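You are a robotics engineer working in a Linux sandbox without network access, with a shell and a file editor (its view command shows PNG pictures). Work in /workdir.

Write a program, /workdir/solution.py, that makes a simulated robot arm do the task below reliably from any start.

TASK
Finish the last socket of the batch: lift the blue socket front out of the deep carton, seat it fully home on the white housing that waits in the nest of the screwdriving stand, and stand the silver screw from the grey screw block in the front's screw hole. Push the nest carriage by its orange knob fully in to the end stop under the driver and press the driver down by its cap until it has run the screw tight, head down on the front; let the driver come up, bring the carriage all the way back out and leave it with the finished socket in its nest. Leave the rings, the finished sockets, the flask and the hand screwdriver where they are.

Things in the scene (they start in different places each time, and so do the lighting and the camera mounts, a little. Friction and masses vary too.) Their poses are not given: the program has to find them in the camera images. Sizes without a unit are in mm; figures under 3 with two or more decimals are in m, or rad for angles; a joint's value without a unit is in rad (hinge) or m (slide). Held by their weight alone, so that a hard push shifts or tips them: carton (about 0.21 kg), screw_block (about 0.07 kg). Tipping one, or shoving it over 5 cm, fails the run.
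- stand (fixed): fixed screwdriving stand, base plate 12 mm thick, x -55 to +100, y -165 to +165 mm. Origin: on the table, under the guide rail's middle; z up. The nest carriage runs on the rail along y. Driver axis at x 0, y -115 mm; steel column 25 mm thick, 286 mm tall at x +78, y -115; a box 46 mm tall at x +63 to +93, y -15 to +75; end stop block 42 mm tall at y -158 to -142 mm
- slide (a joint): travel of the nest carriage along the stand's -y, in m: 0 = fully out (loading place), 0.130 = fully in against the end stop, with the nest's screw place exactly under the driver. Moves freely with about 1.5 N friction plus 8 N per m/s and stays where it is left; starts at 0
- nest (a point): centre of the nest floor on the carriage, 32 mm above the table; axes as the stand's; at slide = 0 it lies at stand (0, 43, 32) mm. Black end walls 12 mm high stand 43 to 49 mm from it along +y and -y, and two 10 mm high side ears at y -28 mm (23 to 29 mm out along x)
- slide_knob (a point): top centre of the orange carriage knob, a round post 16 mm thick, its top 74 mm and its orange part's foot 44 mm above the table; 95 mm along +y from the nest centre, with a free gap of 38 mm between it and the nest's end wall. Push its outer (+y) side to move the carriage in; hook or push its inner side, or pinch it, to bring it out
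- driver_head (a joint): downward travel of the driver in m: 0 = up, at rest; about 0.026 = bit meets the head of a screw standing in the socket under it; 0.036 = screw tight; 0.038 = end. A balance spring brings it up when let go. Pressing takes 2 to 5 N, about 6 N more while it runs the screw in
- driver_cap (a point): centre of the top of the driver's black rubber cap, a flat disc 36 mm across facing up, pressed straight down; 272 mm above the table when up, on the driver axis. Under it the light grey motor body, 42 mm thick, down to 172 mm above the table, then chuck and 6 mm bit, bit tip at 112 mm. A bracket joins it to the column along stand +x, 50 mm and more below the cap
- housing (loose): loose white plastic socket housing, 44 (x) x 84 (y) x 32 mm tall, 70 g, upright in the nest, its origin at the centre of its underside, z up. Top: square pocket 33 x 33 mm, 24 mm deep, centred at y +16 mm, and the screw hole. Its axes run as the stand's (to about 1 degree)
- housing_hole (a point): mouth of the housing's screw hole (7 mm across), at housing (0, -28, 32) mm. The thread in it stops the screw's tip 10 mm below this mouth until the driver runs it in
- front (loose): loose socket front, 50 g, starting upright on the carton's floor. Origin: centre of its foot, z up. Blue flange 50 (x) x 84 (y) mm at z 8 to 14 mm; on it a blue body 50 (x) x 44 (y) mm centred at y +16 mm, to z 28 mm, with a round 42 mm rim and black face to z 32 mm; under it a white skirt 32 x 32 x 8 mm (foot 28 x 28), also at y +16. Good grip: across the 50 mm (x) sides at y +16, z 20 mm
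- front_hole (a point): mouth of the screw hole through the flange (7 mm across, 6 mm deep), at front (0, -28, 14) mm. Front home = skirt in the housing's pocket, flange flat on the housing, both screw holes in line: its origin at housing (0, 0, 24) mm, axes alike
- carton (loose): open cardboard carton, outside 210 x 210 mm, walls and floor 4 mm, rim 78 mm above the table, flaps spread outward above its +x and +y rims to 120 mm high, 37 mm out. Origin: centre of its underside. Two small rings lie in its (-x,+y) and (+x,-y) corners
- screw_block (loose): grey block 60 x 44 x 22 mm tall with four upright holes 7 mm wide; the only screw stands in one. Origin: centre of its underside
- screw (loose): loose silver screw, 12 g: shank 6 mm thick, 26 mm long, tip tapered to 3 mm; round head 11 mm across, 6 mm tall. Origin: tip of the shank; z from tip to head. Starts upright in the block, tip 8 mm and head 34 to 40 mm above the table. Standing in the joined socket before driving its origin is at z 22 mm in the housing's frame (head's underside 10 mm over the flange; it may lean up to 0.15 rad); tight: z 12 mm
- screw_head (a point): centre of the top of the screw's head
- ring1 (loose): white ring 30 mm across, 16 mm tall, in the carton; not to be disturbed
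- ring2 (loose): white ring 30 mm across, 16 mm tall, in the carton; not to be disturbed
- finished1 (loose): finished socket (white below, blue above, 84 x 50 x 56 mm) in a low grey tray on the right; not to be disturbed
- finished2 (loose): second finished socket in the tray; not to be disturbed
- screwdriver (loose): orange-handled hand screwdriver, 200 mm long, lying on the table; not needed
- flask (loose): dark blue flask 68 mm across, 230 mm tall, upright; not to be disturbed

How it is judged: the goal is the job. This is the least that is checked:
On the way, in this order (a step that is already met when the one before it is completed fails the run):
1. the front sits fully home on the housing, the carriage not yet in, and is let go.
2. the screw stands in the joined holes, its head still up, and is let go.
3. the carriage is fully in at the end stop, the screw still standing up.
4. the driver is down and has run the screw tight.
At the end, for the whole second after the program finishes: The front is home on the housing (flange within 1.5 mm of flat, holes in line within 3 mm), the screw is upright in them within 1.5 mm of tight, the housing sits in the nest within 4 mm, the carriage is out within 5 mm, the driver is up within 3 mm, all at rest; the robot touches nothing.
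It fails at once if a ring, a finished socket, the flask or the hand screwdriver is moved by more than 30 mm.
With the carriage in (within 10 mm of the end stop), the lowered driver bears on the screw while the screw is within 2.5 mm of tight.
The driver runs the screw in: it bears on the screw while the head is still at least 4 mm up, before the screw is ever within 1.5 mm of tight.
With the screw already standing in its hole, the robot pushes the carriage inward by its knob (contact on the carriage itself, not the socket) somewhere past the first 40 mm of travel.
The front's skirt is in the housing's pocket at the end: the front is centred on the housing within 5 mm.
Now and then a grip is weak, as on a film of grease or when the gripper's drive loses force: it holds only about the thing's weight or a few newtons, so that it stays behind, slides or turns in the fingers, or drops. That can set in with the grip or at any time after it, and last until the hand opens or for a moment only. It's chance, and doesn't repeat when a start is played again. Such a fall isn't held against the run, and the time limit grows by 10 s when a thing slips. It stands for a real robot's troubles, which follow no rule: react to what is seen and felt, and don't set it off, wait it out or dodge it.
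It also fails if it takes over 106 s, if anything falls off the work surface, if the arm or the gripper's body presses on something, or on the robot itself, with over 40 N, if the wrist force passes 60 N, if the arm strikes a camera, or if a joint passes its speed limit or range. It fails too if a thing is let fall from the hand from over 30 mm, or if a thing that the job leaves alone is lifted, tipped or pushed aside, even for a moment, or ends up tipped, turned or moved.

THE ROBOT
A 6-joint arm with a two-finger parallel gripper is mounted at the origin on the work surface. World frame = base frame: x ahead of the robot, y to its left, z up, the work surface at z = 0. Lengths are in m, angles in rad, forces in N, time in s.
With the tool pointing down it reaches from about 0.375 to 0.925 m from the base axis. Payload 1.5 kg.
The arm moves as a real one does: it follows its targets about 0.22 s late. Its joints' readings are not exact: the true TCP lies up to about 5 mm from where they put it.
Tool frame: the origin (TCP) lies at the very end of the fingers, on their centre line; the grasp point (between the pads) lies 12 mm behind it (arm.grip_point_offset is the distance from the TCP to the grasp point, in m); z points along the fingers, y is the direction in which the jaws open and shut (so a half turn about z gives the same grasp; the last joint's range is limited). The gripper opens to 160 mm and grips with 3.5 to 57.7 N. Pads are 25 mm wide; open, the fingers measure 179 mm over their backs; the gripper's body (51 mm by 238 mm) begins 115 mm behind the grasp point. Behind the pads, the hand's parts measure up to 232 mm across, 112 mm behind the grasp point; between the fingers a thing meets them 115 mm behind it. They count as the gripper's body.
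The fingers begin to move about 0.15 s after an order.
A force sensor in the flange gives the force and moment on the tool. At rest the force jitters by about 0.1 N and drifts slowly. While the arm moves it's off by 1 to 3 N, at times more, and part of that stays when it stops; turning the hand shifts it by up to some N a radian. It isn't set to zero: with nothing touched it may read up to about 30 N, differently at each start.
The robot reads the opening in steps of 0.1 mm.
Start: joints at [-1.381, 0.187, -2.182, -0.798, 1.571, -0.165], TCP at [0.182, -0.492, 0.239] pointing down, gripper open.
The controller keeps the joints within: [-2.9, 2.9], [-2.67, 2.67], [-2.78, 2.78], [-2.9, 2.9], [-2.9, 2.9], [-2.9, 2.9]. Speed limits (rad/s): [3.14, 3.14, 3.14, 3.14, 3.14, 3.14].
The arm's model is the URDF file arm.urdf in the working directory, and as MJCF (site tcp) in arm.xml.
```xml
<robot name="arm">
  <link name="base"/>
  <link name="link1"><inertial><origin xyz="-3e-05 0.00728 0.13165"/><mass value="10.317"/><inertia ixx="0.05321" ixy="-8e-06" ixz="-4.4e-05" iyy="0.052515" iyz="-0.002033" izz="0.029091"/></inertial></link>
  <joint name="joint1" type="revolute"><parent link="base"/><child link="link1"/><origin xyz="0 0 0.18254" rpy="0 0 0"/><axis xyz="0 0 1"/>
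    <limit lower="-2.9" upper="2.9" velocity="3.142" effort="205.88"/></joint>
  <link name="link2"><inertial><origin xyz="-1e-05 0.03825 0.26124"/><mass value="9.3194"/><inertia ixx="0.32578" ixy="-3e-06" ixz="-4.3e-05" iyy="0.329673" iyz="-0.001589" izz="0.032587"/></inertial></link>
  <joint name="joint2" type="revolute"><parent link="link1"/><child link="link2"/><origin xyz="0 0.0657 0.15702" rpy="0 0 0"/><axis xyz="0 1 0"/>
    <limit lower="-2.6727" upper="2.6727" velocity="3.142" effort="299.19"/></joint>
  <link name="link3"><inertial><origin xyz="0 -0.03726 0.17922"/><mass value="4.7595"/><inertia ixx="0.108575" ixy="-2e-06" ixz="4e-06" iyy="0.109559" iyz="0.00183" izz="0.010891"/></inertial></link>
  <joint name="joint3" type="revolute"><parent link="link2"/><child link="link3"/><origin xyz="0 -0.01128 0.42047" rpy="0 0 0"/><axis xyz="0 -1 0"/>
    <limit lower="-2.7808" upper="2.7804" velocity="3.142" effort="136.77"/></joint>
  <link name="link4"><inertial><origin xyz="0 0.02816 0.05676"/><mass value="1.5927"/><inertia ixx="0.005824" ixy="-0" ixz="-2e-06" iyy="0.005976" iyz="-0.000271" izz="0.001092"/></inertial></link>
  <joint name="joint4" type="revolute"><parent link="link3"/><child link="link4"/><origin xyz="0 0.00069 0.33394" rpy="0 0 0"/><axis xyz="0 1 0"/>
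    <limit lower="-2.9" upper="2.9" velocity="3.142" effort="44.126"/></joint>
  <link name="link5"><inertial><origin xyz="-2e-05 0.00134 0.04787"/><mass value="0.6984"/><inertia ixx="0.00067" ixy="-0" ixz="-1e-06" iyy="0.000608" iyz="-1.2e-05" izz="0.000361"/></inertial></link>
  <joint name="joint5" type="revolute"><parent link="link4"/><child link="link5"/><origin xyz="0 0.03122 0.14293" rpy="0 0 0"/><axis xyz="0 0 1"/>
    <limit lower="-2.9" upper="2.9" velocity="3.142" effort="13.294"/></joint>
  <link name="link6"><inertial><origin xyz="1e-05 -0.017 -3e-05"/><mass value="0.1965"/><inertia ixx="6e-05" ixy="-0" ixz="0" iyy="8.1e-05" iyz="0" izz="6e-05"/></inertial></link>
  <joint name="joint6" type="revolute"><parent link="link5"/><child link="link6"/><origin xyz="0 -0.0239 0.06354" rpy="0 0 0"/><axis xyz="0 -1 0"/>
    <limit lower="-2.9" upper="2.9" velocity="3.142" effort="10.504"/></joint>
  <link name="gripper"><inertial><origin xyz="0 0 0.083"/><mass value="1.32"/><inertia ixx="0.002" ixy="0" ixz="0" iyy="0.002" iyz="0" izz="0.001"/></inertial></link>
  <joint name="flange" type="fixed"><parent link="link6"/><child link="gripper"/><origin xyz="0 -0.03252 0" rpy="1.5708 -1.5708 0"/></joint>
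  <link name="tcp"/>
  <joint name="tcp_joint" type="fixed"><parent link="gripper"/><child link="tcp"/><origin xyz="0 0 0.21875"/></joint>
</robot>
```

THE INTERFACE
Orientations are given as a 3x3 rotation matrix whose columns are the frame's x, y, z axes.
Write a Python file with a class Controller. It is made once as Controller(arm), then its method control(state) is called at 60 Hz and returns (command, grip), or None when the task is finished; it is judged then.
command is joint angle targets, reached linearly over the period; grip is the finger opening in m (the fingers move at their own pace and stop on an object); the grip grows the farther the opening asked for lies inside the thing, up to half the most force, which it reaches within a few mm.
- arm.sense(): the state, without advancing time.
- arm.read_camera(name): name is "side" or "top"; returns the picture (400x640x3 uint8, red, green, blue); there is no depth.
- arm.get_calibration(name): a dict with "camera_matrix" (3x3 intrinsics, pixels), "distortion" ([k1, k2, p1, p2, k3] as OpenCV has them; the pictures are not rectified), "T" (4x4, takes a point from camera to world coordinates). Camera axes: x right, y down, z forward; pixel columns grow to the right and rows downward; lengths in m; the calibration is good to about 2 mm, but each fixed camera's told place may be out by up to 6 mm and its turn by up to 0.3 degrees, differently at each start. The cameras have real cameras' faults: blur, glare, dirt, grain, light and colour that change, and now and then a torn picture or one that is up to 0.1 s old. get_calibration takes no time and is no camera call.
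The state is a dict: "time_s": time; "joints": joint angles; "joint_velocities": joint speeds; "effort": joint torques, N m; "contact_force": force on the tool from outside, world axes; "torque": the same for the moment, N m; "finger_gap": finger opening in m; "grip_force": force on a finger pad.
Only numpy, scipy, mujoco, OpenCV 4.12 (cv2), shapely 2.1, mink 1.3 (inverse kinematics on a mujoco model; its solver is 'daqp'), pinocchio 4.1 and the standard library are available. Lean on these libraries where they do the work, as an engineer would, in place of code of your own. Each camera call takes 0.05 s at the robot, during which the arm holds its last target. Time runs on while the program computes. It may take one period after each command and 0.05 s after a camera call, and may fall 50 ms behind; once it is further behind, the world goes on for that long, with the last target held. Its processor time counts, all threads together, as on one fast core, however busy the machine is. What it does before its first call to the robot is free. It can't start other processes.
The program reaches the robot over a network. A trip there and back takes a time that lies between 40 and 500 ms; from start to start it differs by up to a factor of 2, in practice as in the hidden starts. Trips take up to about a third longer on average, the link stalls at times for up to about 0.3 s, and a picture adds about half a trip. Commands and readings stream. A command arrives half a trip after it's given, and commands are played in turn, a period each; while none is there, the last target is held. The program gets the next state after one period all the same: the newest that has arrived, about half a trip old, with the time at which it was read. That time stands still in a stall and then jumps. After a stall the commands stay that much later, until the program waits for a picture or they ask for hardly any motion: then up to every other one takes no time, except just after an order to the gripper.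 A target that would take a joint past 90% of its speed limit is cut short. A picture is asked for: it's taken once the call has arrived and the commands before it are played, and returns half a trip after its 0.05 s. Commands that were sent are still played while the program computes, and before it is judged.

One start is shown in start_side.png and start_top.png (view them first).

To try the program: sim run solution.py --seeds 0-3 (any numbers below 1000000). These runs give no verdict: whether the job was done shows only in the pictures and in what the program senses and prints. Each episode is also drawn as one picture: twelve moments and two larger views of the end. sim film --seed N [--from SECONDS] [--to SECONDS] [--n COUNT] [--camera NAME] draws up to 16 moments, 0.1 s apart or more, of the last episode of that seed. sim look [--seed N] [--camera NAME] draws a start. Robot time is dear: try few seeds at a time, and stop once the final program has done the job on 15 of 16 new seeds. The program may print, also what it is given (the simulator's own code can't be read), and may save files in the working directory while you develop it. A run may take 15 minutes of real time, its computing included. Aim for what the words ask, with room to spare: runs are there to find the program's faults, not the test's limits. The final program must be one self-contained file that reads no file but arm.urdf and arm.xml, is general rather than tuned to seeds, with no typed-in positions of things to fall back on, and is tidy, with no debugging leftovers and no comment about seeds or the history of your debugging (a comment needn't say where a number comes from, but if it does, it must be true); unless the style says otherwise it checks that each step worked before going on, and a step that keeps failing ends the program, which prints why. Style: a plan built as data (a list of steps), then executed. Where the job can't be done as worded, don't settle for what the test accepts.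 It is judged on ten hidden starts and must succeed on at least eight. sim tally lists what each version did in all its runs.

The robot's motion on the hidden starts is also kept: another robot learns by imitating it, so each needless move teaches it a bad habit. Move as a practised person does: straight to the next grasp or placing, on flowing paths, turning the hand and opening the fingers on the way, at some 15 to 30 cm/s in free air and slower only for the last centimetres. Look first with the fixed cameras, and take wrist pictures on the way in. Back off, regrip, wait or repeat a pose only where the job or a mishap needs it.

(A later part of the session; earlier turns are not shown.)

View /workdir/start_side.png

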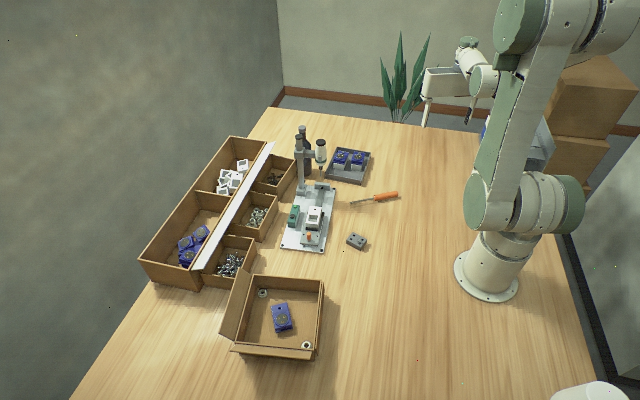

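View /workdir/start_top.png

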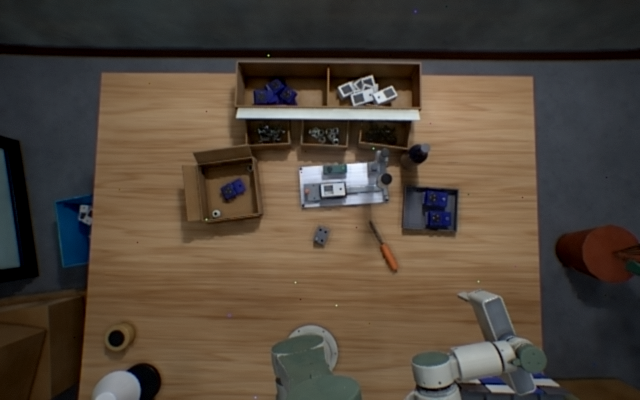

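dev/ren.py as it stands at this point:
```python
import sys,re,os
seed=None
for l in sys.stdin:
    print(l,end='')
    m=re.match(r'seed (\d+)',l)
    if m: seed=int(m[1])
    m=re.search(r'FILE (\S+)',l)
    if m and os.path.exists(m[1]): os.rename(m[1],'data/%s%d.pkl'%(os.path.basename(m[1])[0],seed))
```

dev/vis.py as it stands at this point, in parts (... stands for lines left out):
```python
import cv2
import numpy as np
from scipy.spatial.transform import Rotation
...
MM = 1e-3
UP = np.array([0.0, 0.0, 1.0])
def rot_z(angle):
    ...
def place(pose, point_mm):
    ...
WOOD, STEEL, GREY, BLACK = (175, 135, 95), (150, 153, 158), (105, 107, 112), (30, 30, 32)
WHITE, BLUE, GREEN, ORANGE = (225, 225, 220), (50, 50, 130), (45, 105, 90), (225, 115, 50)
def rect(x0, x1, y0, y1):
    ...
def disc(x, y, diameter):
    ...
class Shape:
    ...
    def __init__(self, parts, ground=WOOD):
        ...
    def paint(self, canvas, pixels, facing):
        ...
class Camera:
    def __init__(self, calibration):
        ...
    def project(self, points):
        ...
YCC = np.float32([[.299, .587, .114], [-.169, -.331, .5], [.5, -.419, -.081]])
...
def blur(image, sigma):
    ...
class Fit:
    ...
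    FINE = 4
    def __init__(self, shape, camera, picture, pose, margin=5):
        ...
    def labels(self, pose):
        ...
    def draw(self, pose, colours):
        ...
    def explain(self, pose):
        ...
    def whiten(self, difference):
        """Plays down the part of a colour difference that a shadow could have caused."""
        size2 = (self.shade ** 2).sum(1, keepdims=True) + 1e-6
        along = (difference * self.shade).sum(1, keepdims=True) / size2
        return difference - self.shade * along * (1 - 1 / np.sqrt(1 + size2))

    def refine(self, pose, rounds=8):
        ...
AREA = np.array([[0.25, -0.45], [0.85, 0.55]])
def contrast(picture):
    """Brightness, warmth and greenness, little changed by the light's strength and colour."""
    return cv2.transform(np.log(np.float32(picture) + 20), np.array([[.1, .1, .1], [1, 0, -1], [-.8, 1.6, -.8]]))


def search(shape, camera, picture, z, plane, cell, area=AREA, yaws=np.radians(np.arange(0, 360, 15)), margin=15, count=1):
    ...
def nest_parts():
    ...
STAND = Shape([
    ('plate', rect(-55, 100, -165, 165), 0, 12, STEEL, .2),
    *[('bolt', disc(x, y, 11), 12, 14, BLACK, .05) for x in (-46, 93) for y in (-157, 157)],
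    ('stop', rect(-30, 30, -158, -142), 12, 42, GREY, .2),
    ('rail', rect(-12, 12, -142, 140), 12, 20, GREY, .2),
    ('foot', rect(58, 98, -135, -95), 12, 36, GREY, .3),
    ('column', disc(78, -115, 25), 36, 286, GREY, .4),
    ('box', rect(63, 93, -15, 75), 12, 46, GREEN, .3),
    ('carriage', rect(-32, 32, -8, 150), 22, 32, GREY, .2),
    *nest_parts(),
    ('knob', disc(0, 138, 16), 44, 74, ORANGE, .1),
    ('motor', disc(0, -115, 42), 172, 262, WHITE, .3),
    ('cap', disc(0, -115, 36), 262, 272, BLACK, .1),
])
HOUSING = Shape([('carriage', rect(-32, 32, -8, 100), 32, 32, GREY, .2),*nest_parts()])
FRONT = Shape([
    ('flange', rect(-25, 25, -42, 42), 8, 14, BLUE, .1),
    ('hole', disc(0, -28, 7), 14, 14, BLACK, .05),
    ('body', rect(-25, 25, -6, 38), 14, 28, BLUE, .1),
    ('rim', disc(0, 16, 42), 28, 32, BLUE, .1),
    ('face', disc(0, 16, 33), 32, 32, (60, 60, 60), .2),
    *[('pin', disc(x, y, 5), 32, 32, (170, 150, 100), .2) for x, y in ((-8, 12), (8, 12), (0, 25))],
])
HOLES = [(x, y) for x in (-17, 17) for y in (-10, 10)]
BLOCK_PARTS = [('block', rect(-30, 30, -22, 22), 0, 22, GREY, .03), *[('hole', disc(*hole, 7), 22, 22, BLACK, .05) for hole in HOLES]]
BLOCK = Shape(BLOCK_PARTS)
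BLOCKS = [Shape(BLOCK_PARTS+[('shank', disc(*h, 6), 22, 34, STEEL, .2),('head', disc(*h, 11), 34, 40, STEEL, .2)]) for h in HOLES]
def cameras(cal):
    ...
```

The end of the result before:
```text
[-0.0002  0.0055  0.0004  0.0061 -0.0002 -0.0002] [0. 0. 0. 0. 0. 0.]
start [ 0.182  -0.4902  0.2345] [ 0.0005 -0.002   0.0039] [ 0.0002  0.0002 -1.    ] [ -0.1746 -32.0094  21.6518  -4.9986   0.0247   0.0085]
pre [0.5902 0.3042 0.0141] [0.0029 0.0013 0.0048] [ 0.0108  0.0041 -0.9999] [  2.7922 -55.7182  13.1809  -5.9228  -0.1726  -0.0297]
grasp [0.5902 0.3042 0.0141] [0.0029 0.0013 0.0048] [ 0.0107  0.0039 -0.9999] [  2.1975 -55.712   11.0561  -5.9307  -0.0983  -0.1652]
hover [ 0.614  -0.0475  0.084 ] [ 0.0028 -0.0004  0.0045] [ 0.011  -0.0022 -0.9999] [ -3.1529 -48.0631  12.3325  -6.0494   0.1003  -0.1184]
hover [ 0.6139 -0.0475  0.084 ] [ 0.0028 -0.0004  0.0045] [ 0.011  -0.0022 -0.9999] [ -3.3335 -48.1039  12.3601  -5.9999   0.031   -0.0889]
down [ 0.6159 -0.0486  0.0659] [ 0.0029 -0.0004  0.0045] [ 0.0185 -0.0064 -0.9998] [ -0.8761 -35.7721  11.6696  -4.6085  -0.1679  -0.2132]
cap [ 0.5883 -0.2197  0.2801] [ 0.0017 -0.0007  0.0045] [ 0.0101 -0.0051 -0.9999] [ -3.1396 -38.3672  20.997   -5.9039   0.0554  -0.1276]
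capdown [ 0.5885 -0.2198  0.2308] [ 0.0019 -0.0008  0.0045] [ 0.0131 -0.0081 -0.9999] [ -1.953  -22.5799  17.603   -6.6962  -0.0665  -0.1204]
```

```bash
cd /workdir; cat > solution.py <<'E'
"""Finishes the last socket: front onto the housing, screw in, carriage in, drive, carriage out.

PLAN, at the end of the file, lists the steps; Controller plays them. Things are found by fitting
drawn shapes to the camera pictures. Contact moves are guarded by the wrist force and by how far
the command may run ahead of the arm.

A pose is (x, y, z, yaw, pitch) in m and rad: a turn about the vertical, then one about the thing's
own x axis. The hand's pose is its TCP's, with x along the jaws and z up the fingers.
Shapes and points on things are in mm.
"""
from collections import deque, namedtuple

import cv2
import mujoco
import numpy as np
from scipy.spatial.transform import Rotation

cv2.setNumThreads(1)

MM = 1e-3
DT = 1 / 60


def rotation(pose):
    c, s, cp, sp = np.cos(pose[3]), np.sin(pose[3]), np.cos(pose[4]), np.sin(pose[4])
    return np.array([[c, -s * cp, s * sp], [s, c * cp, -c * sp], [0.0, sp, cp]])


def place(pose, points):
    """World positions of points given in mm in the frame of a pose."""
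    return pose[:3] + MM * np.asarray(points, float) @ rotation(pose).T


def shifted(pose, x=0, y=0, z=0):
    """The pose moved along its own axes, by mm."""
    return np.r_[place(pose, (x, y, z)), pose[3:]]


def offset(frame, pose):
    """Where a pose lies in a frame, in mm."""
    return (pose[:3] - frame[:3]) @ rotation(frame) / MM


def at_height(pose, z):
    return np.r_[pose[:2], z * MM, pose[3:]]


def wrap(angle, period=2 * np.pi):
    return (angle + period / 2) % period - period / 2


class Setback(Exception):
    """A step did not work."""


# ------------------------------------------------------------------------------------ the things

# Points in the stand's frame, with the carriage out.
NEST_Y, HOLE_Y, KNOB_Y, DRIVER_Y = 43, 15, 138, -115
HOUSING_TOP, SEATED_Z, FLANGE_TOP, THREAD_Z, CAP_Z = 64, 56, 70, 54, 272
TRAVEL = 130                     # of the carriage
BIT_MEETS, SCREW_TIGHT = 26, 36  # travel of the driver
CARTON_FLOOR = 4
SCREW_TIP_Z = 8                  # in the block
BLOCK_HOLES = [(x, y) for x in (-17, 17) for y in (-10, 10)]

WOOD, STEEL, GREY, BLACK = (175, 135, 95), (150, 153, 158), (105, 107, 112), (30, 30, 32)
WHITE, BLUE, GREEN, ORANGE = (225, 225, 220), (50, 50, 130), (45, 105, 90), (225, 115, 50)

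# An upright prism. `shading` is the share by which shadow and gloss may vary its brightness.
Part = namedtuple('Part', 'name outline z0 z1 colour shading')


def rect(x0, x1, y0, y1):
    x0, x1 = sorted((x0, x1))
    return np.array([(x0, y0), (x1, y0), (x1, y1), (x0, y1)], float)


def disc(x, y, diameter):
    angles = np.linspace(0, 2 * np.pi, 12, endpoint=False)
    return np.column_stack([np.cos(angles), np.sin(angles)]) * diameter * 0.512 + (x, y)


NEST_PARTS = [
    Part('box', rect(63, 93, -15, 75), 12, 46, GREEN, .3),
    Part('carriage', rect(-32, 32, -8, 150), 22, 32, GREY, .2),
    Part('wall', rect(-24, 24, -6, 0), 32, 44, BLACK, .05),
    Part('wall', rect(23, 29, 3, 27), 32, 42, BLACK, .05),
    Part('housing', rect(-22, 22, 1, 85), 32, 64, WHITE, .05),
    Part('pocket', rect(-16.5, 16.5, 42.5, 75.5), 64, 64, STEEL, .3),
    Part('thread', disc(0, HOLE_Y, 7), 64, 64, GREY, .05),
    Part('wall', rect(-29, -23, 3, 27), 32, 42, BLACK, .05),
    Part('wall', rect(-24, 24, 86, 92), 32, 44, BLACK, .05),
    Part('knob', disc(0, KNOB_Y, 16), 44, 74, ORANGE, .1),
]
STAND_PARTS = [
    Part('plate', rect(-55, 100, -165, 165), 0, 12, STEEL, .2),
    *[Part('bolt', disc(x, y, 11), 12, 14, BLACK, .05) for x in (-46, 93) for y in (-157, 157)],
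    Part('stop', rect(-30, 30, -158, -142), 12, 42, GREY, .2),
    Part('rail', rect(-12, 12, -142, 140), 12, 20, GREY, .2),
    Part('foot', rect(58, 98, -135, -95), 12, 36, GREY, .3),
    Part('column', disc(78, DRIVER_Y, 25), 36, 286, GREY, .4),
    *NEST_PARTS,
    Part('motor', disc(0, DRIVER_Y, 42), 172, 262, WHITE, .3),
    Part('cap', disc(0, DRIVER_Y, 36), 262, CAP_Z, BLACK, .1),
]
FRONT_PARTS = [
    Part('flange', rect(-25, 25, -42, 42), 8, 14, BLUE, .1),
    Part('hole', disc(0, -28, 7), 14, 14, BLACK, .05),
    Part('body', rect(-25, 25, -6, 38), 14, 28, BLUE, .1),
    Part('rim', disc(0, 16, 42), 28, 32, BLUE, .1),
    Part('face', disc(0, 16, 33), 32, 32, (60, 60, 60), .2),
    *[Part('pin', disc(x, y, 5), 32, 32, (170, 150, 100), .2) for x, y in ((-8, 12), (8, 12), (0, 25))],
]
BLOCK_PARTS = [
    Part('block', rect(-30, 30, -22, 22), 0, 22, GREY, .03),
    *[Part('hole', disc(x, y, 7), 22, 22, BLACK, .05) for x, y in BLOCK_HOLES],
]


def screw_parts(x, y, tip_z, shown_from):
    return [Part('shank', disc(x, y, 6), shown_from, tip_z + 26, STEEL, .2),
            Part('head', disc(x, y, 11), tip_z + 26, tip_z + 32, STEEL, .2)]


def finger_parts(side, gap):
    """One finger in the hand's frame, on its +x (side = 1) or -x side; the +x part comes first."""
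    inner = gap / 2
    return [Part(('finger', side), rect(side * (inner + 3.5), side * (inner + 9.5), -12.5, 12.5), 0, 120, WHITE, .1),
            Part('pad', rect(side * inner, side * (inner + 3.5), -12.5, 12.5), 0, 70, BLACK, .1)][::side]


# ---------------------------------------------------------------------------------------- vision

class Shape:
    """Groups of parts (body, parts) in painting order; each body has a pose of its own.

    Faces of one name and facing share a patch, whose colour is fitted to each picture.
    Patch 0 is the background.
    """

    def __init__(self, *groups):
        patches, looks = {None: 0}, [(*WOOD, 0.25)]
        self.faces, points, normals, bodies = [], [], [], []
        for body, parts in groups:
            for part in parts:
                for facing, corners, normal in self.faces_of(part):
                    if (part.name, facing) not in patches:
                        patches[part.name, facing] = len(patches)
                        looks.append((*part.colour, part.shading))
                    self.faces.append((patches[part.name, facing], len(points), len(points) + len(corners)))
                    points += corners
                    bodies += [body] * len(corners)
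                    normals.append(normal)
        self.points, self.normals, self.bodies = np.array(points), np.array(normals), np.array(bodies)
        self.anchors = [start for _, start, _ in self.faces]
        self.colours, self.shading = np.float32(looks)[:, :3], np.float32(looks)[:, 3]

    @staticmethod
    def faces_of(part):
        if part.z1 > part.z0:
            for a, b in zip(part.outline, np.roll(part.outline, -1, axis=0)):
                normal = (b[1] - a[1], a[0] - b[0], 0.0)
                facing = int(np.arctan2(normal[1], normal[0]) / (np.pi / 2) + 4.4) % 4
                yield facing, [(*a, part.z0), (*b, part.z0), (*b, part.z1), (*a, part.z1)], normal
        yield 'top', [(*corner, part.z1) for corner in part.outline], (0.0, 0.0, 1.0)

    def placed(self, poses):
        """World corners and face normals."""
        turns = np.array([rotation(pose) for pose in poses])[self.bodies]
        points = poses[self.bodies, :3] + MM * np.einsum('nij,nj->ni', turns, self.points)
        return points, np.einsum('nij,nj->ni', turns[self.anchors], self.normals)

    def paint(self, size, pixels, shown):
        canvas, fixed = np.zeros(size, np.uint8), np.int32(np.round(pixels * 16))
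        for i in np.flatnonzero(shown):
            patch, start, stop = self.faces[i]
            cv2.fillConvexPoly(canvas, fixed[start:stop], patch, cv2.LINE_8, 4)
        return canvas


STAND, FRONT, BLOCK = (Shape((0, parts)) for parts in (STAND_PARTS, FRONT_PARTS, BLOCK_PARTS))


def blur(image, sigma):
    return cv2.GaussianBlur(image, (0, 0), sigma, borderType=cv2.BORDER_REPLICATE)


class Camera:
    # Smoothing applied to a picture, and the blur it then has in brightness and in colour (pixels).
    OPTICS = {'top': (0.5, 0.85, 2.3), 'side': (0.7, 0.8, 1.05)}

    def __init__(self, arm, name):
        self.arm, self.name = arm, name
        self.smoothing, self.luma_blur, self.chroma_blur = self.OPTICS[name]
        calibration = arm.get_calibration(name)
        self.K = np.asarray(calibration['camera_matrix'], float)
        self.distortion = np.asarray(calibration['distortion'], float)
        T = np.asarray(calibration['T'], float)
        self.R, self.centre = T[:3, :3], T[:3, 3].copy()

    def read(self):
        return np.float32(self.arm.read_camera(self.name))

    def project(self, points):
        p = (points - self.centre) @ self.R
        xy = p[..., :2] / p[..., 2:]
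        k1, k2, p1, p2, k3 = self.distortion
        r2 = (xy ** 2).sum(-1, keepdims=True)
        xy = xy * (1 + r2 * (k1 + r2 * (k2 + r2 * k3)) + 2 * (xy @ [[p2], [p1]])) + r2 * (p2, p1)
        return xy * self.K.diagonal()[:2] + self.K[:2, 2]

    def sample(self, image, points):
        """The image's values at a 2-D array of world points."""
        return cv2.remap(image, np.float32(self.project(points)), None, cv2.INTER_LINEAR,
                         borderMode=cv2.BORDER_REPLICATE)


YCC = np.float32([[.299, .587, .114], [-.169, -.331, .5], [.5, -.419, -.081]])
FLAT = [(0, 0), (0, 1), (0, 3)]  # (body, pose entry): body 0 may slide and turn on the table


class Fit:
    """Compares a shape with the part of a picture that lies around the shape's body 0."""
    FINE, MARGIN = 4, 5

    def __init__(self, shape, camera, picture, poses, colour_weight=2.0):
        self.shape, self.camera, self.poses = shape, camera, np.array(poses, float, ndmin=2)
        pixels = camera.project(shape.placed(self.poses)[0][shape.bodies == 0])
        limit = np.array(picture.shape[1::-1])
        self.corner = np.clip(np.int32(pixels.min(0)) - self.MARGIN, 0, limit - 2)
        end = np.clip(np.int32(pixels.max(0)) + self.MARGIN + 2, self.corner + 2, limit)
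        self.size = w, h = tuple(int(v) for v in end - self.corner)
        window = blur(picture[self.corner[1]:end[1], self.corner[0]:end[0]], camera.smoothing)
        self.seen = window.reshape(-1, 3) @ YCC.T
        self.seen *= np.float32([1, colour_weight, colour_weight]) / (0.03 * self.seen[:, 0].mean() + 1)
        self.cell = np.arange(h * self.FINE)[:, None] // self.FINE * w + np.arange(w * self.FINE) // self.FINE
        outline = cv2.convexHull(np.int32(np.round(pixels - self.corner)))
        near = cv2.fillConvexPoly(np.zeros((h, w), np.float32), outline, 1)
        self.near = cv2.dilate(near, np.ones((9, 9))).ravel() + 1e-6

    def labels(self, poses):
        points, normals = self.shape.placed(poses)
        shown = ((self.camera.centre - points[self.shape.anchors]) * normals).sum(1) > 0
        pixels = (self.camera.project(points) - self.corner + 0.5) * self.FINE - 0.5
        return self.shape.paint(self.cell.shape, pixels, shown)

    def draw(self, poses):
        sharp = cv2.resize(np.take(self.colours, self.labels(poses), axis=0), self.size, interpolation=cv2.INTER_AREA)
        return np.dstack([blur(sharp[..., 0], self.camera.luma_blur),
                          blur(sharp[..., 1:], self.camera.chroma_blur)]).reshape(-1, 3)

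    def explain(self):
        """Fits the patch colours, and sets `match`: the share of the picture's contrast explained."""
        (w, h), n = self.size, len(self.shape.colours)
        cover = np.bincount((self.cell * n + self.labels(self.poses)).ravel(), minlength=w * h * n).reshape(h, w, n)
        shown = np.flatnonzero(cover.any((0, 1)))
        cover = np.float32(cover[..., shown]) / self.FINE ** 2
        self.colours = np.zeros((n, 3), np.float32)
        self.residual, self.shade = np.empty_like(self.seen), np.empty_like(self.seen)
        for channels, sigma, prior in ((np.s_[:1], self.camera.luma_blur, 0.02),
                                       (np.s_[1:], self.camera.chroma_blur, 0.1)):
            A = blur(cover, sigma).reshape(w * h, -1)
            weighted = A.T * self.near
            total = weighted @ self.seen[:, channels]
            mean = total / weighted.sum(1)[:, None]
            colours = np.linalg.solve(weighted @ A + prior * np.eye(len(shown)), total + prior * mean)
            self.colours[shown, channels] = colours
            self.residual[:, channels] = self.seen[:, channels] - A @ colours
            self.shade[:, channels] = A @ (colours * self.shape.shading[shown, None])
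        self.misfit = (self.whiten(self.residual) ** 2).sum(1) / 9
        self.cost = self.near @ np.log1p(self.misfit)
        spread = self.seen - np.average(self.seen, 0, self.near)
        self.match = 1 - (self.near @ self.residual ** 2).sum() / ((self.near @ spread ** 2).sum() + 1e-6)
        return self

    def whiten(self, difference):
        """Plays down the part of a colour difference that a shadow could have caused."""
        size2 = (self.shade ** 2).sum(1, keepdims=True) + 1e-6
        along = (difference * self.shade).sum(1, keepdims=True) / size2
        return difference - self.shade * along * (1 - 1 / np.sqrt(1 + size2))

    def refine(self, free=FLAT, rounds=8):
        """Robust Gauss-Newton on the free pose entries."""
        radius = np.abs(self.shape.points[self.shape.bodies == 0, :2]).max()
        steps = np.zeros((len(free), *self.poses.shape))
        for step, (body, entry) in zip(steps, free):
            step[body, entry] = 1.5 * MM if entry < 3 else 2 / radius
        for _ in range(rounds):
            self.explain()
            weight = np.sqrt(self.near / (1 + self.misfit))[:, None]
            slopes = [(self.draw(self.poses + step) - self.draw(self.poses - step)) / 2 for step in steps]
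            J = np.column_stack([(weight * self.whiten(slope)).ravel() for slope in slopes])
            error = (weight * self.whiten(self.residual)).ravel()
            move = np.linalg.solve(J.T @ J + 0.5 * np.eye(len(free)), J.T @ error)
            self.poses = self.poses + np.tensordot(np.clip(1.3 * move, -2, 2), steps, 1)
            if np.abs(move).max() < 0.05:
                break
        return self


def contrast(picture):
    """Brightness, warmth and greenness, little changed by the light's strength and colour."""
    return cv2.transform(np.log(picture + 20), np.array([[.1, .1, .1], [1, 0, -1], [-.8, 1.6, -.8]]))


REACH = np.array([[0.25, -0.45], [0.85, 0.55]])  # the part of the table that is searched
ALL_YAWS = np.radians(np.arange(-180, 180, 15))


def around(pose, radius):
    return np.array([pose[:2] - radius, pose[:2] + radius])


def search(shape, camera, picture, z, cell, area=REACH, yaws=ALL_YAWS):
    """The score and rough pose of a shape standing z mm high, by matching its plan view."""
    xs, ys = (np.arange(low, high, cell) for low, high in area.T)
    grid = np.stack(np.broadcast_arrays(xs, ys[:, None], (z + 23) * MM), -1)
    plan = contrast(camera.sample(blur(picture, 100 * cell), grid))
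    found = []
    for yaw in yaws:
        flat = place(np.array([0, 0, 0, yaw, 0]), shape.points)[:, :2] / cell
        half = np.int32(np.ceil(np.abs(flat).max(0) + 15 * MM / cell))
        w, h = 2 * half + 1
        patches = shape.paint((4 * h, 4 * w), (flat + half) * 4 + 1.5, shape.normals[:, 2] > 0)
        template = contrast(blur(cv2.resize(shape.colours[patches], (w, h), interpolation=cv2.INTER_AREA), 0.5))
        _, score, _, (i, j) = cv2.minMaxLoc(cv2.matchTemplate(plan, template, cv2.TM_CCOEFF_NORMED))
        found.append((score, np.array([xs[i + half[0]], ys[j + half[1]], z * MM, yaw, 0])))
    return max(found, key=lambda item: item[0])


def filled_hole(camera, picture, block):
    """Lines the block up on its three dark holes. Returns its pose and the fourth hole."""
    brightness = np.log(picture @ YCC[0] + 20)
    darkness = blur(brightness, 1.8) - blur(brightness, 0.7)
    span = np.arange(-7, 8) * MM
    shifts = np.stack(np.meshgrid(span, span, [0]), -1).reshape(-1, 1, 3)
    turned = [block + (0, 0, 0, turn, 0) for turn in np.radians(np.arange(-12, 13, 2))]
    mouths = np.array([place(pose, [(x, y, 22) for x, y in BLOCK_HOLES]) + shifts for pose in turned])
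    dark = camera.sample(darkness, mouths.reshape(-1, 4, 3))
    score = dark.sum(1, keepdims=True) - 1.5 * dark
    best, hole = np.unravel_index(score.argmax(), score.shape)
    turn, shift = divmod(best, len(shifts))
    return turned[turn] + np.r_[shifts[shift, 0], 0, 0], BLOCK_HOLES[hole]


def blend(first, second, share=0.5):
    """A pose between two sightings of a thing; `share` is the second one's weight."""
    difference = second - first
    difference[3] = wrap(difference[3])
    return first + share * difference


class Eyes:
    """Both fixed cameras. Their told places are corrected as things of known place are seen."""

    def __init__(self, arm):
        self.top, self.side = Camera(arm, 'top'), Camera(arm, 'side')
        self.pictures = {}

    def look(self):
        self.pictures = {camera: camera.read() for camera in (self.top, self.side)}

    def sight(self, name, shape, z, cell, yaws=ALL_YAWS):
        """A thing's pose as the top camera and as the side camera see it."""
        score, pose = search(shape, self.top, self.pictures[self.top], z, cell, yaws=yaws)
        top = Fit(shape, self.top, self.pictures[self.top], pose).refine().poses[0]
        area = around(top, np.linalg.norm(shape.points[:, :2], axis=1).max() * MM + 0.045)
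        side_score, pose = search(shape, self.side, self.pictures[self.side], z, 0.004, area, [top[3]])
        side = Fit(shape, self.side, self.pictures[self.side], pose).refine().poses[0]
        if min(score, side_score) < 0.6 or np.linalg.norm(offset(top, side)) > 28 or abs(wrap(top[3] - side[3])) > 0.2:
            raise Setback(f'the {name} is not seen clearly by both cameras')
        return top, side

    def find_stand(self):
        """The stand's pose; from here on both cameras agree about it."""
        sightings = self.sight('stand', STAND, 0, 0.010)
        stand = blend(*sightings)
        for camera, pose in zip((self.top, self.side), sightings):
            camera.centre += (stand - pose)[:3]
        return stand

    def find_front(self):
        return blend(*self.sight('front', FRONT, CARTON_FLOOR, 0.007))

    def find_screw(self):
        """The position of the screw's tip in the block."""
        top, side = self.sight('screw block', BLOCK, 0, 0.006, ALL_YAWS[:len(ALL_YAWS) // 2])
        top, hole = filled_hole(self.top, self.pictures[self.top], top)
        shape = Shape((0, BLOCK_PARTS + screw_parts(*hole, SCREW_TIP_Z, 22)))
        top = Fit(shape, self.top, self.pictures[self.top], top, colour_weight=0.5).refine().poses[0]
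        side = Fit(shape, self.side, self.pictures[self.side], side).refine().poses[0]
        self.dbg = top, side, hole
        return place(blend(top, side, 0.35), (*hole, SCREW_TIP_Z))

    def fit_held_front(self, front, hand, stand, gap):
        """Fits the front (body 0) and the fingers (body 1) over the nest, in a new side picture."""
        picture = self.side.read()
        shape = Shape((2, NEST_PARTS), (1, finger_parts(1, gap)), (0, FRONT_PARTS), (1, finger_parts(-1, gap)))
        _, rough = search(FRONT, self.side, picture, front[2] / MM, 0.003, around(front, 0.085), [front[3]])
        poses = [rough, hand + np.r_[(rough - front)[:2], 0, 0, 0], stand]
        return Fit(shape, self.side, picture, poses).refine([(0, 0), (0, 1), (1, 0), (1, 1)], rounds=12)


# ---------------------------------------------------------------------------------------- motion

START_JOINTS = np.array([-1.381, 0.187, -2.182, -0.798, 1.571, -0.165])
HAND_TO_TOOL = np.array([[0, -1, 0], [-1, 0, 0], [0, 0, -1.0]])
FAST, GENTLE, ACCELERATION = 0.28, 0.06, 0.8
TURN_ARM = 0.2  # m of path that a radian of turn counts as

# A point on a path: the speed on the way to it, and how far before it the corner is rounded.
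Way = namedtuple('Way', 'pose speed rounding', defaults=(FAST, 0.04))


def trajectory(start, ways):
    """Poses, one a period, through rounded corners, within the speed and acceleration limits."""
    scale = np.array([1, 1, 1, TURN_ARM, TURN_ARM])
    corners = np.array([start] + [way.pose for way in ways]) * scale
    lengths = np.linalg.norm(np.diff(corners, axis=0), axis=1) + 1e-9
    points, limits = [corners[:1]], [[0.0]]
    u = np.linspace(0, 1, 31)[1:, None]
    for i, way in enumerate(ways):
        corner, last = corners[i + 1], i == len(ways) - 1
        cut = 0 if last else min(way.rounding, 0.95 * np.linalg.norm(corner - points[-1][-1]), 0.6 * lengths[i + 1])
        entry = corner + (corners[i] - corner) * cut / lengths[i]
        points.append(points[-1][-1] + u * (entry - points[-1][-1]))
        limits.append([way.speed] * len(u))
        if not last:
            leave = corner + (corners[i + 2] - corner) * cut / lengths[i + 1]
            points.append((1 - u) ** 2 * entry + 2 * u * (1 - u) * corner + u ** 2 * leave)
            limits.append([max(way.speed, ways[i + 1].speed)] * len(u))
    points, speed = np.vstack(points), np.concatenate(limits)
    steps = np.diff(points, axis=0)
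    ds = np.linalg.norm(steps, axis=1) + 1e-12
    bend = 2 * np.linalg.norm(np.diff(steps / ds[:, None], axis=0), axis=1) / (ds[1:] + ds[:-1])
    speed[1:-1] = np.minimum(speed[1:-1], np.maximum(np.sqrt(ACCELERATION / (bend + 1e-9)), 0.01))
    speed[-1] = 0
    for i in range(len(ds)):
        speed[i + 1] = min(speed[i + 1], np.sqrt(speed[i] ** 2 + 2 * ACCELERATION * ds[i]))
    for i in reversed(range(len(ds))):
        speed[i] = min(speed[i], np.sqrt(speed[i + 1] ** 2 + 2 * ACCELERATION * ds[i]))
    times = np.r_[0, np.cumsum(2 * ds / (speed[1:] + speed[:-1]))]
    window = np.hanning(11)[1:-1]
    ticks = np.arange(1 - len(window), times[-1] / DT + len(window)) * DT
    return np.column_stack([np.convolve(np.interp(ticks, times, column), window / window.sum(), 'valid')
                            for column in points.T]) / scale


class Hand:
    """Moves of the gripper. Each is a generator that sets the targets and yields once a period."""

    def __init__(self):
        self.model = mujoco.MjModel.from_xml_path('arm.xml')
        self.data = mujoco.MjData(self.model)
        self.state = None
        self.forces = deque(maxlen=10)

    def update(self, state):
        if self.state is None:
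            # The start pose is known, so the first reading shows the joint readings' error.
            error = state['joints'] - START_JOINTS
            self.reading_error = error if np.abs(error).max() < 0.02 else np.zeros(6)
            self.joints = state['joints'] - self.reading_error
            position, turn = self.forward(self.joints)
            self.target = np.r_[position, np.arctan2(-turn[1, 1], -turn[0, 1]), 0]
            self.opening = state['finger_gap']
        if self.state is None or state['time_s'] > self.state['time_s']:
            self.forces.append(state['contact_force'])
        self.state = state
        self.gap = state['finger_gap'] / MM
        self.pose = np.r_[self.forward(state['joints'] - self.reading_error)[0], self.target[3:]]

    def forward(self, joints):
        self.data.qpos[:] = joints
        mujoco.mj_kinematics(self.model, self.data)
        return self.data.site_xpos[0].copy(), self.data.site_xmat[0].reshape(3, 3).copy()

    def command(self):
        goal, J = rotation(self.target) @ HAND_TO_TOOL, np.zeros((6, 6))
        for _ in range(3):
            position, turn = self.forward(self.joints)
            error = np.r_[self.target[:3] - position, Rotation.from_matrix(goal @ turn.T).as_rotvec()]
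            mujoco.mj_comPos(self.model, self.data)
            mujoco.mj_jacSite(self.model, self.data, J[:3], J[3:], 0)
            self.joints = self.joints + np.linalg.solve(J.T @ J + 1e-5 * np.eye(6), J.T @ error)
        return self.joints + self.reading_error, self.opening

    def force(self, samples=3):
        return np.mean(list(self.forces)[-samples:], axis=0)

    def lag(self):
        return np.linalg.norm(offset(self.target, self.pose))

    def wait(self, done, seconds):
        """Holds still until done() or for so many seconds of readings. Returns done()."""
        start = self.state['time_s']
        while not done() and self.state['time_s'] < start + seconds:
            yield
        return done()

    def settle(self, within):
        return (yield from self.wait(lambda: self.lag() < within, 2.0))

    def move(self, *ways, abort=None, then_open=None):
        """Follows a path, or slows to a halt on it and returns False if abort() comes true.

        then_open = (share of the path's time, opening in mm) sets the fingers on the way.
        """
        path = trajectory(self.target, ways)
        clock, rate = 0.0, 1.0
        while clock < len(path) - 1 and rate > 0:
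            if rate < 1 or (abort and abort()):
                rate -= 0.08
            clock = min(clock + max(rate, 0), len(path) - 1)
            i = min(int(clock), len(path) - 2)
            self.target = path[i] + (clock - i) * (path[i + 1] - path[i])
            if then_open and clock >= then_open[0] * len(path):
                self.opening = then_open[1] * MM
            yield
        return rate == 1

    def press(self, goal, lead, force, speed=0.02):
        """Goes straight to a pose until `force` N resists. Returns whether it did.

        The command stays within `lead` mm of the arm as last read, which bounds the force whatever
        the link's delay.
        """
        start = self.target.copy()
        length = np.linalg.norm((goal - start)[:3])
        along = (goal - start)[:3] / length
        yield from self.wait(lambda: (start - self.pose)[:3] @ along < lead * MM, 2.0)
        free, done, give_up = self.force(6), 0.0, self.state['time_s'] + 2 + length / 0.002
        while (free - self.force()) @ along < force:
            reached = (self.pose - start)[:3] @ along
            if reached > length - 0.15 * MM or self.state['time_s'] > give_up:
                return False
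            done = min(length, done + np.clip((reached + lead * MM - done) * 0.25, 0, speed * DT))
            self.target = start + (goal - start) * done / length
            yield
        self.target = start + (goal - start) * ((self.pose - start)[:3] @ along) / length
        return True

    def grip(self, width):
        """Closes on a thing so many mm wide. Returns whether it is held firmly."""
        self.opening = (width - 8) * MM
        yield from self.wait(lambda: self.state['grip_force'] > 20 or self.gap < width - 4, 1.5)
        return self.holds(width) and self.state['grip_force'] > 20

    def holds(self, width):
        return abs(self.gap - width) < 2.5

    def release(self, opening):
        """Opens to so many mm, and returns once the fingers are on their way."""
        gap, self.opening = self.gap, opening * MM
        yield from self.wait(lambda: self.gap > min(gap + 4, opening - 1), 1.5)


# ------------------------------------------------------------------------------------------- job

FRONT_WIDTH, HEAD_WIDTH = 50, 11
FRONT_GRIP = (0, 16, 10)  # the TCP in the front's frame
SCREW_GRIP = 22           # the TCP's height over the screw's tip
CARRY_Z = 100             # a height that clears the carton's rim, the knob and the socket
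KNOB_TOUCH = 20.5         # from the knob's axis to the TCP when the fingers' edge touches the knob
KNOB_Z = 54


class Job:
    """The steps. All poses are kept in the arm's own coordinates."""

    def __init__(self, arm):
        self.hand, self.eyes = Hand(), Eyes(arm)

    def on_stand(self, y, z):
        return shifted(self.stand, 0, y, z)

    def rise(self):
        return Way(at_height(self.hand.target, max(CARRY_Z + 20, self.hand.target[2] / MM + 5)))

    def survey(self):
        self.eyes.look()
        self.stand = self.eyes.find_stand()
        self.front = self.eyes.find_front()
        self.screw = self.eyes.find_screw()
        print(self.stand, self.front, self.screw)
        yield

    def pick_front(self):
        hand = self.hand
        grasp = shifted(self.front, *FRONT_GRIP)
        hand.opening = 84 * MM
        yield from hand.move(Way(at_height(grasp, 150), rounding=0.07), Way(shifted(grasp, z=25)), Way(grasp, 0.1))
        yield from hand.settle(4)
        if not (yield from hand.grip(FRONT_WIDTH)):
            raise Setback('the fingers did not close firmly on the front')

    def carry_front(self):
        hand = self.hand
        hover = shifted(self.on_stand(NEST_Y, HOUSING_TOP + 8), *FRONT_GRIP)
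        height = CARRY_Z + FRONT_GRIP[2]
        yield from hand.move(Way(at_height(hand.target, height)), Way(at_height(hover, height), rounding=0.025),
                             Way(hover, 0.1), abort=lambda: not hand.holds(FRONT_WIDTH))
        yield from hand.settle(0.7)
        if not hand.holds(FRONT_WIDTH):
            raise Setback('the front slipped out of the fingers')

    def seat_front(self):
        hand = self.hand
        expected = shifted(hand.target, *-np.array(FRONT_GRIP))
        fit = self.eyes.fit_held_front(expected, hand.target, self.stand, hand.gap)
        front, fingers = fit.poses[:2]
        miss = offset(self.on_stand(NEST_Y, front[2] / MM), front)
        in_hand = offset(fingers, front)
        print('hover', fit.match, miss, in_hand)
        seat = shifted(at_height(hand.target, SEATED_Z + FRONT_GRIP[2]), -miss[0], -miss[1])
        error = place(hand.target, (0, in_hand[1], 0))[:2] - front[:2]
        self.stand[:2] += error
        self.screw[:2] += error
        for camera in (self.eyes.top, self.eyes.side):
            camera.centre[:2] += error
        print('error', error / MM)
        yield from hand.move(Way(shifted(seat, z=14), GENTLE, 0.004), Way(shifted(seat, z=9.5), GENTLE))
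        yield from hand.press(shifted(seat, z=-1.2), lead=3.5, force=4)
        print('seat', offset(seat, hand.pose))
        if offset(seat, hand.pose)[2] > 2:
            raise Setback('the front does not go home')
        yield from hand.release(64)

    def pick_screw(self):
        hand = self.hand
        grasp = shifted(np.r_[self.screw, self.stand[3:]], z=SCREW_GRIP)
        yield from hand.move(self.rise(), Way(at_height(grasp, CARRY_Z), rounding=0.05), Way(shifted(grasp, z=20)),
                             Way(grasp, 0.08), then_open=(0.3, 30))
        yield from hand.settle(1.5)
        if not (yield from hand.grip(HEAD_WIDTH)):
            raise Setback('the fingers did not close firmly on the screw')

    def stand_screw(self):
        hand = self.hand
        mouth = self.on_stand(HOLE_Y, FLANGE_TOP + SCREW_GRIP)
        height = CARRY_Z + SCREW_GRIP
        yield from hand.move(Way(shifted(hand.target, z=16), 0.1), Way(at_height(hand.target, height), rounding=0.05),
                             Way(at_height(mouth, height), rounding=0.018), Way(shifted(mouth, z=3), GENTLE),
                             abort=lambda: not hand.holds(HEAD_WIDTH))
        if not hand.holds(HEAD_WIDTH):
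            raise Setback('the screw slipped out of the fingers')
        for y in (0, 3, -3, 6, -6):
            if y:
                yield from hand.move(Way(at_height(hand.target, mouth[2] / MM + 3), GENTLE, 0.002),
                                     Way(shifted(mouth, 0, y, 3), GENTLE))
            yield from hand.settle(0.8)
            hit = yield from hand.press(shifted(mouth, 0, y, -4), lead=2, force=3)
            print('try', y, hit, offset(mouth, hand.pose))
            if not hit:
                break
        else:
            raise Setback('the screw does not find the hole')
        hit = yield from hand.press(shifted(mouth, 0, y, THREAD_Z - FLANGE_TOP - 1.5), lead=4, force=3)
        print('screw', hit, offset(mouth, hand.pose))
        yield from hand.release(26)

    def push_in(self):
        hand = self.hand
        touch = self.on_stand(KNOB_Y + KNOB_TOUCH, KNOB_Z)
        behind, stop = shifted(touch, y=12), shifted(touch, y=-TRAVEL)
        yield from hand.move(Way(at_height(hand.target, CARRY_Z + 8), rounding=0.012),
                             Way(at_height(behind, CARRY_Z), rounding=0.02), Way(behind, rounding=0.008),
                             Way(shifted(touch, y=-6), 0.04), Way(shifted(stop, y=6), 0.12), then_open=(0.15, 0))
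        hit = yield from hand.press(shifted(stop, y=-10), lead=5, force=7)
        print('stop', hit, offset(stop, hand.pose))
        if not hit:
            raise Setback('the end stop was not felt')
        self.knob_in = shifted(at_height(hand.target, KNOB_Z), y=-KNOB_TOUCH)

    def drive(self):
        hand = self.hand
        cap = shifted(at_height(self.knob_in, CAP_Z), y=DRIVER_Y - KNOB_Y + TRAVEL)
        clear = shifted(hand.target, y=6, z=6)
        yield from hand.move(Way(clear, 0.1, 0.005), Way(at_height(clear, CAP_Z + 35), rounding=0.06),
                             Way(shifted(cap, z=30), rounding=0.025), Way(shifted(cap, z=4), 0.1),
                             Way(shifted(cap, z=3 - BIT_MEETS), 0.04))
        hit = yield from hand.press(shifted(cap, z=-SCREW_TIGHT - 8), lead=3.5, force=13)
        print('drive', hit, offset(cap, hand.pose))
        self.cap = cap

    def pull_out(self):
        hand = self.hand
        touch = shifted(self.knob_in, y=-KNOB_TOUCH)
        gap, out = shifted(self.knob_in, y=-27), shifted(touch, y=TRAVEL)
        yield from hand.move(Way(shifted(self.cap, z=2), 0.1), Way(shifted(self.cap, z=28), rounding=0.02),
                             Way(at_height(gap, CAP_Z + 28), rounding=0.04), Way(at_height(gap, CARRY_Z)),
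                             Way(gap, 0.12, 0.004), Way(shifted(touch, y=6), 0.04), Way(shifted(out, y=-3), 0.12))
        hit = yield from hand.press(shifted(out, y=6), lead=4, force=5)
        print('out', hit, offset(out, hand.pose))

    def withdraw(self):
        hand = self.hand
        clear = shifted(hand.target, y=-4, z=4)
        yield from hand.move(Way(clear, GENTLE, 0.003), Way(at_height(clear, 160)))
        yield from hand.settle(3)


Step = namedtuple('Step', 'name action')
PLAN = [
    Step('find the things', Job.survey),
    Step('pick the front', Job.pick_front),
    Step('carry the front', Job.carry_front),
    Step('seat the front', Job.seat_front),
    Step('pick the screw', Job.pick_screw),
    Step('stand the screw', Job.stand_screw),
    Step('push the carriage in', Job.push_in),
    Step('drive the screw', Job.drive),
    Step('pull the carriage out', Job.pull_out),
    Step('withdraw', Job.withdraw),
]


class Controller:
    def __init__(self, arm):
        self.job = Job(arm)
        self.periods = self.execute(PLAN)

    def execute(self, plan):
        for step in plan:
            self.step = step
            try:
                yield from step.action(self.job)
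            except Setback as setback:
                print(f'Stopped at "{step.name}": {setback}')
                return

    def control(self, state):
        self.job.hand.update(state)
        if next(self.periods, 'finished') == 'finished':
            return None
        return self.job.hand.command()
E
cat > dev/wrap.py <<'E'

import pickle as _pk, time as _t, os as _os
np.set_printoptions(precision=3,suppress=True,linewidth=200)
class _Arm:
    def __init__(s,arm): s.arm=arm; s.pics=[]; s.tag=''
    def get_calibration(s,n): return s.arm.get_calibration(n)
    def read_camera(s,n):
        p=s.arm.read_camera(n); s.pics.append((s.tag,n,p,s.arm.sense(),len(s.log))); return p
_Base=Controller
EXTRA=__EXTRA__
class Controller(_Base):
    def __init__(s,arm):
        s.a=_Arm(arm); s.a.log=s.log=[]; super().__init__(s.a); s.last=None
    def control(s,st):
        try: r=super().control(st)
        except Exception:
            import traceback; print(traceback.format_exc()); r=None
        h=s.job.hand; tag=s.step.name
        if tag!=s.last:
            print('-- %.1f %s'%(st['time_s'],tag)); s.last=tag; s.a.tag=tag
            if tag in EXTRA:
                for n in ('top','side'): s.a.read_camera(n)
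        s.log.append((tag,st,h.target.copy(),h.pose.copy(),h.opening))
        if r is None:
            s.a.tag='end'
            for n in ('top','side'): s.a.read_camera(n)
            f='data/r%d_%d.pkl'%(_t.time()*1000,_os.getpid())
            _pk.dump(dict(log=s.log,pics=s.a.pics,cal={n:s.a.get_calibration(n) for n in ('top','side')},job={k:v for k,v in vars(s.job).items() if isinstance(v,np.ndarray)}),open(f,'wb')); print('FILE',f)
        return r
E
cat > dev/go.sh <<'E'
#!/bin/bash
cd /workdir; (cat solution.py; sed "s/__EXTRA__/${2:-()}/" dev/wrap.py; cat ${3:-/dev/null}) > dev/logged.py; sim run dev/logged.py --seeds $1 | python dev/ren.py | grep -v FILE
E
chmod +x dev/go.sh; dev/go.sh 2-3 "('pick the screw','stand the screw','push the carriage in')"
```

```text
seed 2: ran (13.61 s, 1.02 s of it while the program computed)
  peaks (forces smoothed over 0.04 s; joint_speed as a share of its limit): {'wrist_N': 7.75, 'joint_speed': 0.27}
  printed:
    [ 0.595 -0.102  0.    -0.123  0.   ] [0.565 0.302 0.004 0.027 0.   ] [0.424 0.055 0.008]
    -- 0.0 find the things
    -- 1.5 pick the front
    -- 6.5 carry the front
    hover 0.93352926 [6.327 3.794 0.   ] [ -1.105 -15.217 -10.   ]
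    error [-6.649 -2.211]
    -- 9.6 seat the front
    seat [ 0.854 -0.271  4.472]
    Stopped at "seat the front": the front does not go home
seed 3: ran (41.33 s, 0.97 s of it while the program computed)
  peaks (forces smoothed over 0.04 s; joint_speed as a share of its limit): {'wrist_N': 29.98, 'joint_speed': 0.33}
  printed:
    [ 0.58  -0.114  0.     0.027  0.   ] [0.584 0.274 0.004 0.405 0.   ] [0.425 0.012 0.008]
    -- 0.0 find the things
    -- 1.4 pick the front
    -- 6.3 carry the front
    hover 0.89598304 [ 1.369 -2.15   0.   ] [  0.849 -15.306 -10.   ]
    error [-1.444  2.806]
    -- 9.4 seat the front
    seat [ 0.253 -0.764  0.346]
    -- 12.3 pick the screw
    -- 15.8 stand the screw
    try 0 False [-0.054  0.147 -3.933]
    screw True [  0.416  -0.236 -16.796]
    -- 22.8 push the carriage in
    stop True [-0.272  0.455 -0.419]
    -- 27.6 drive the screw
    drive True [  0.722   0.167 -34.85 ]
    -- 33.3 pull the carriage out
    out True [-0.642  1.091 -0.32 ]
    -- 38.2 withdraw
seed 2 drawn, picture: /workdir/pics/film_26_2.png
seed 3 drawn, picture: /workdir/pics/film_26_3.png
2 run
```

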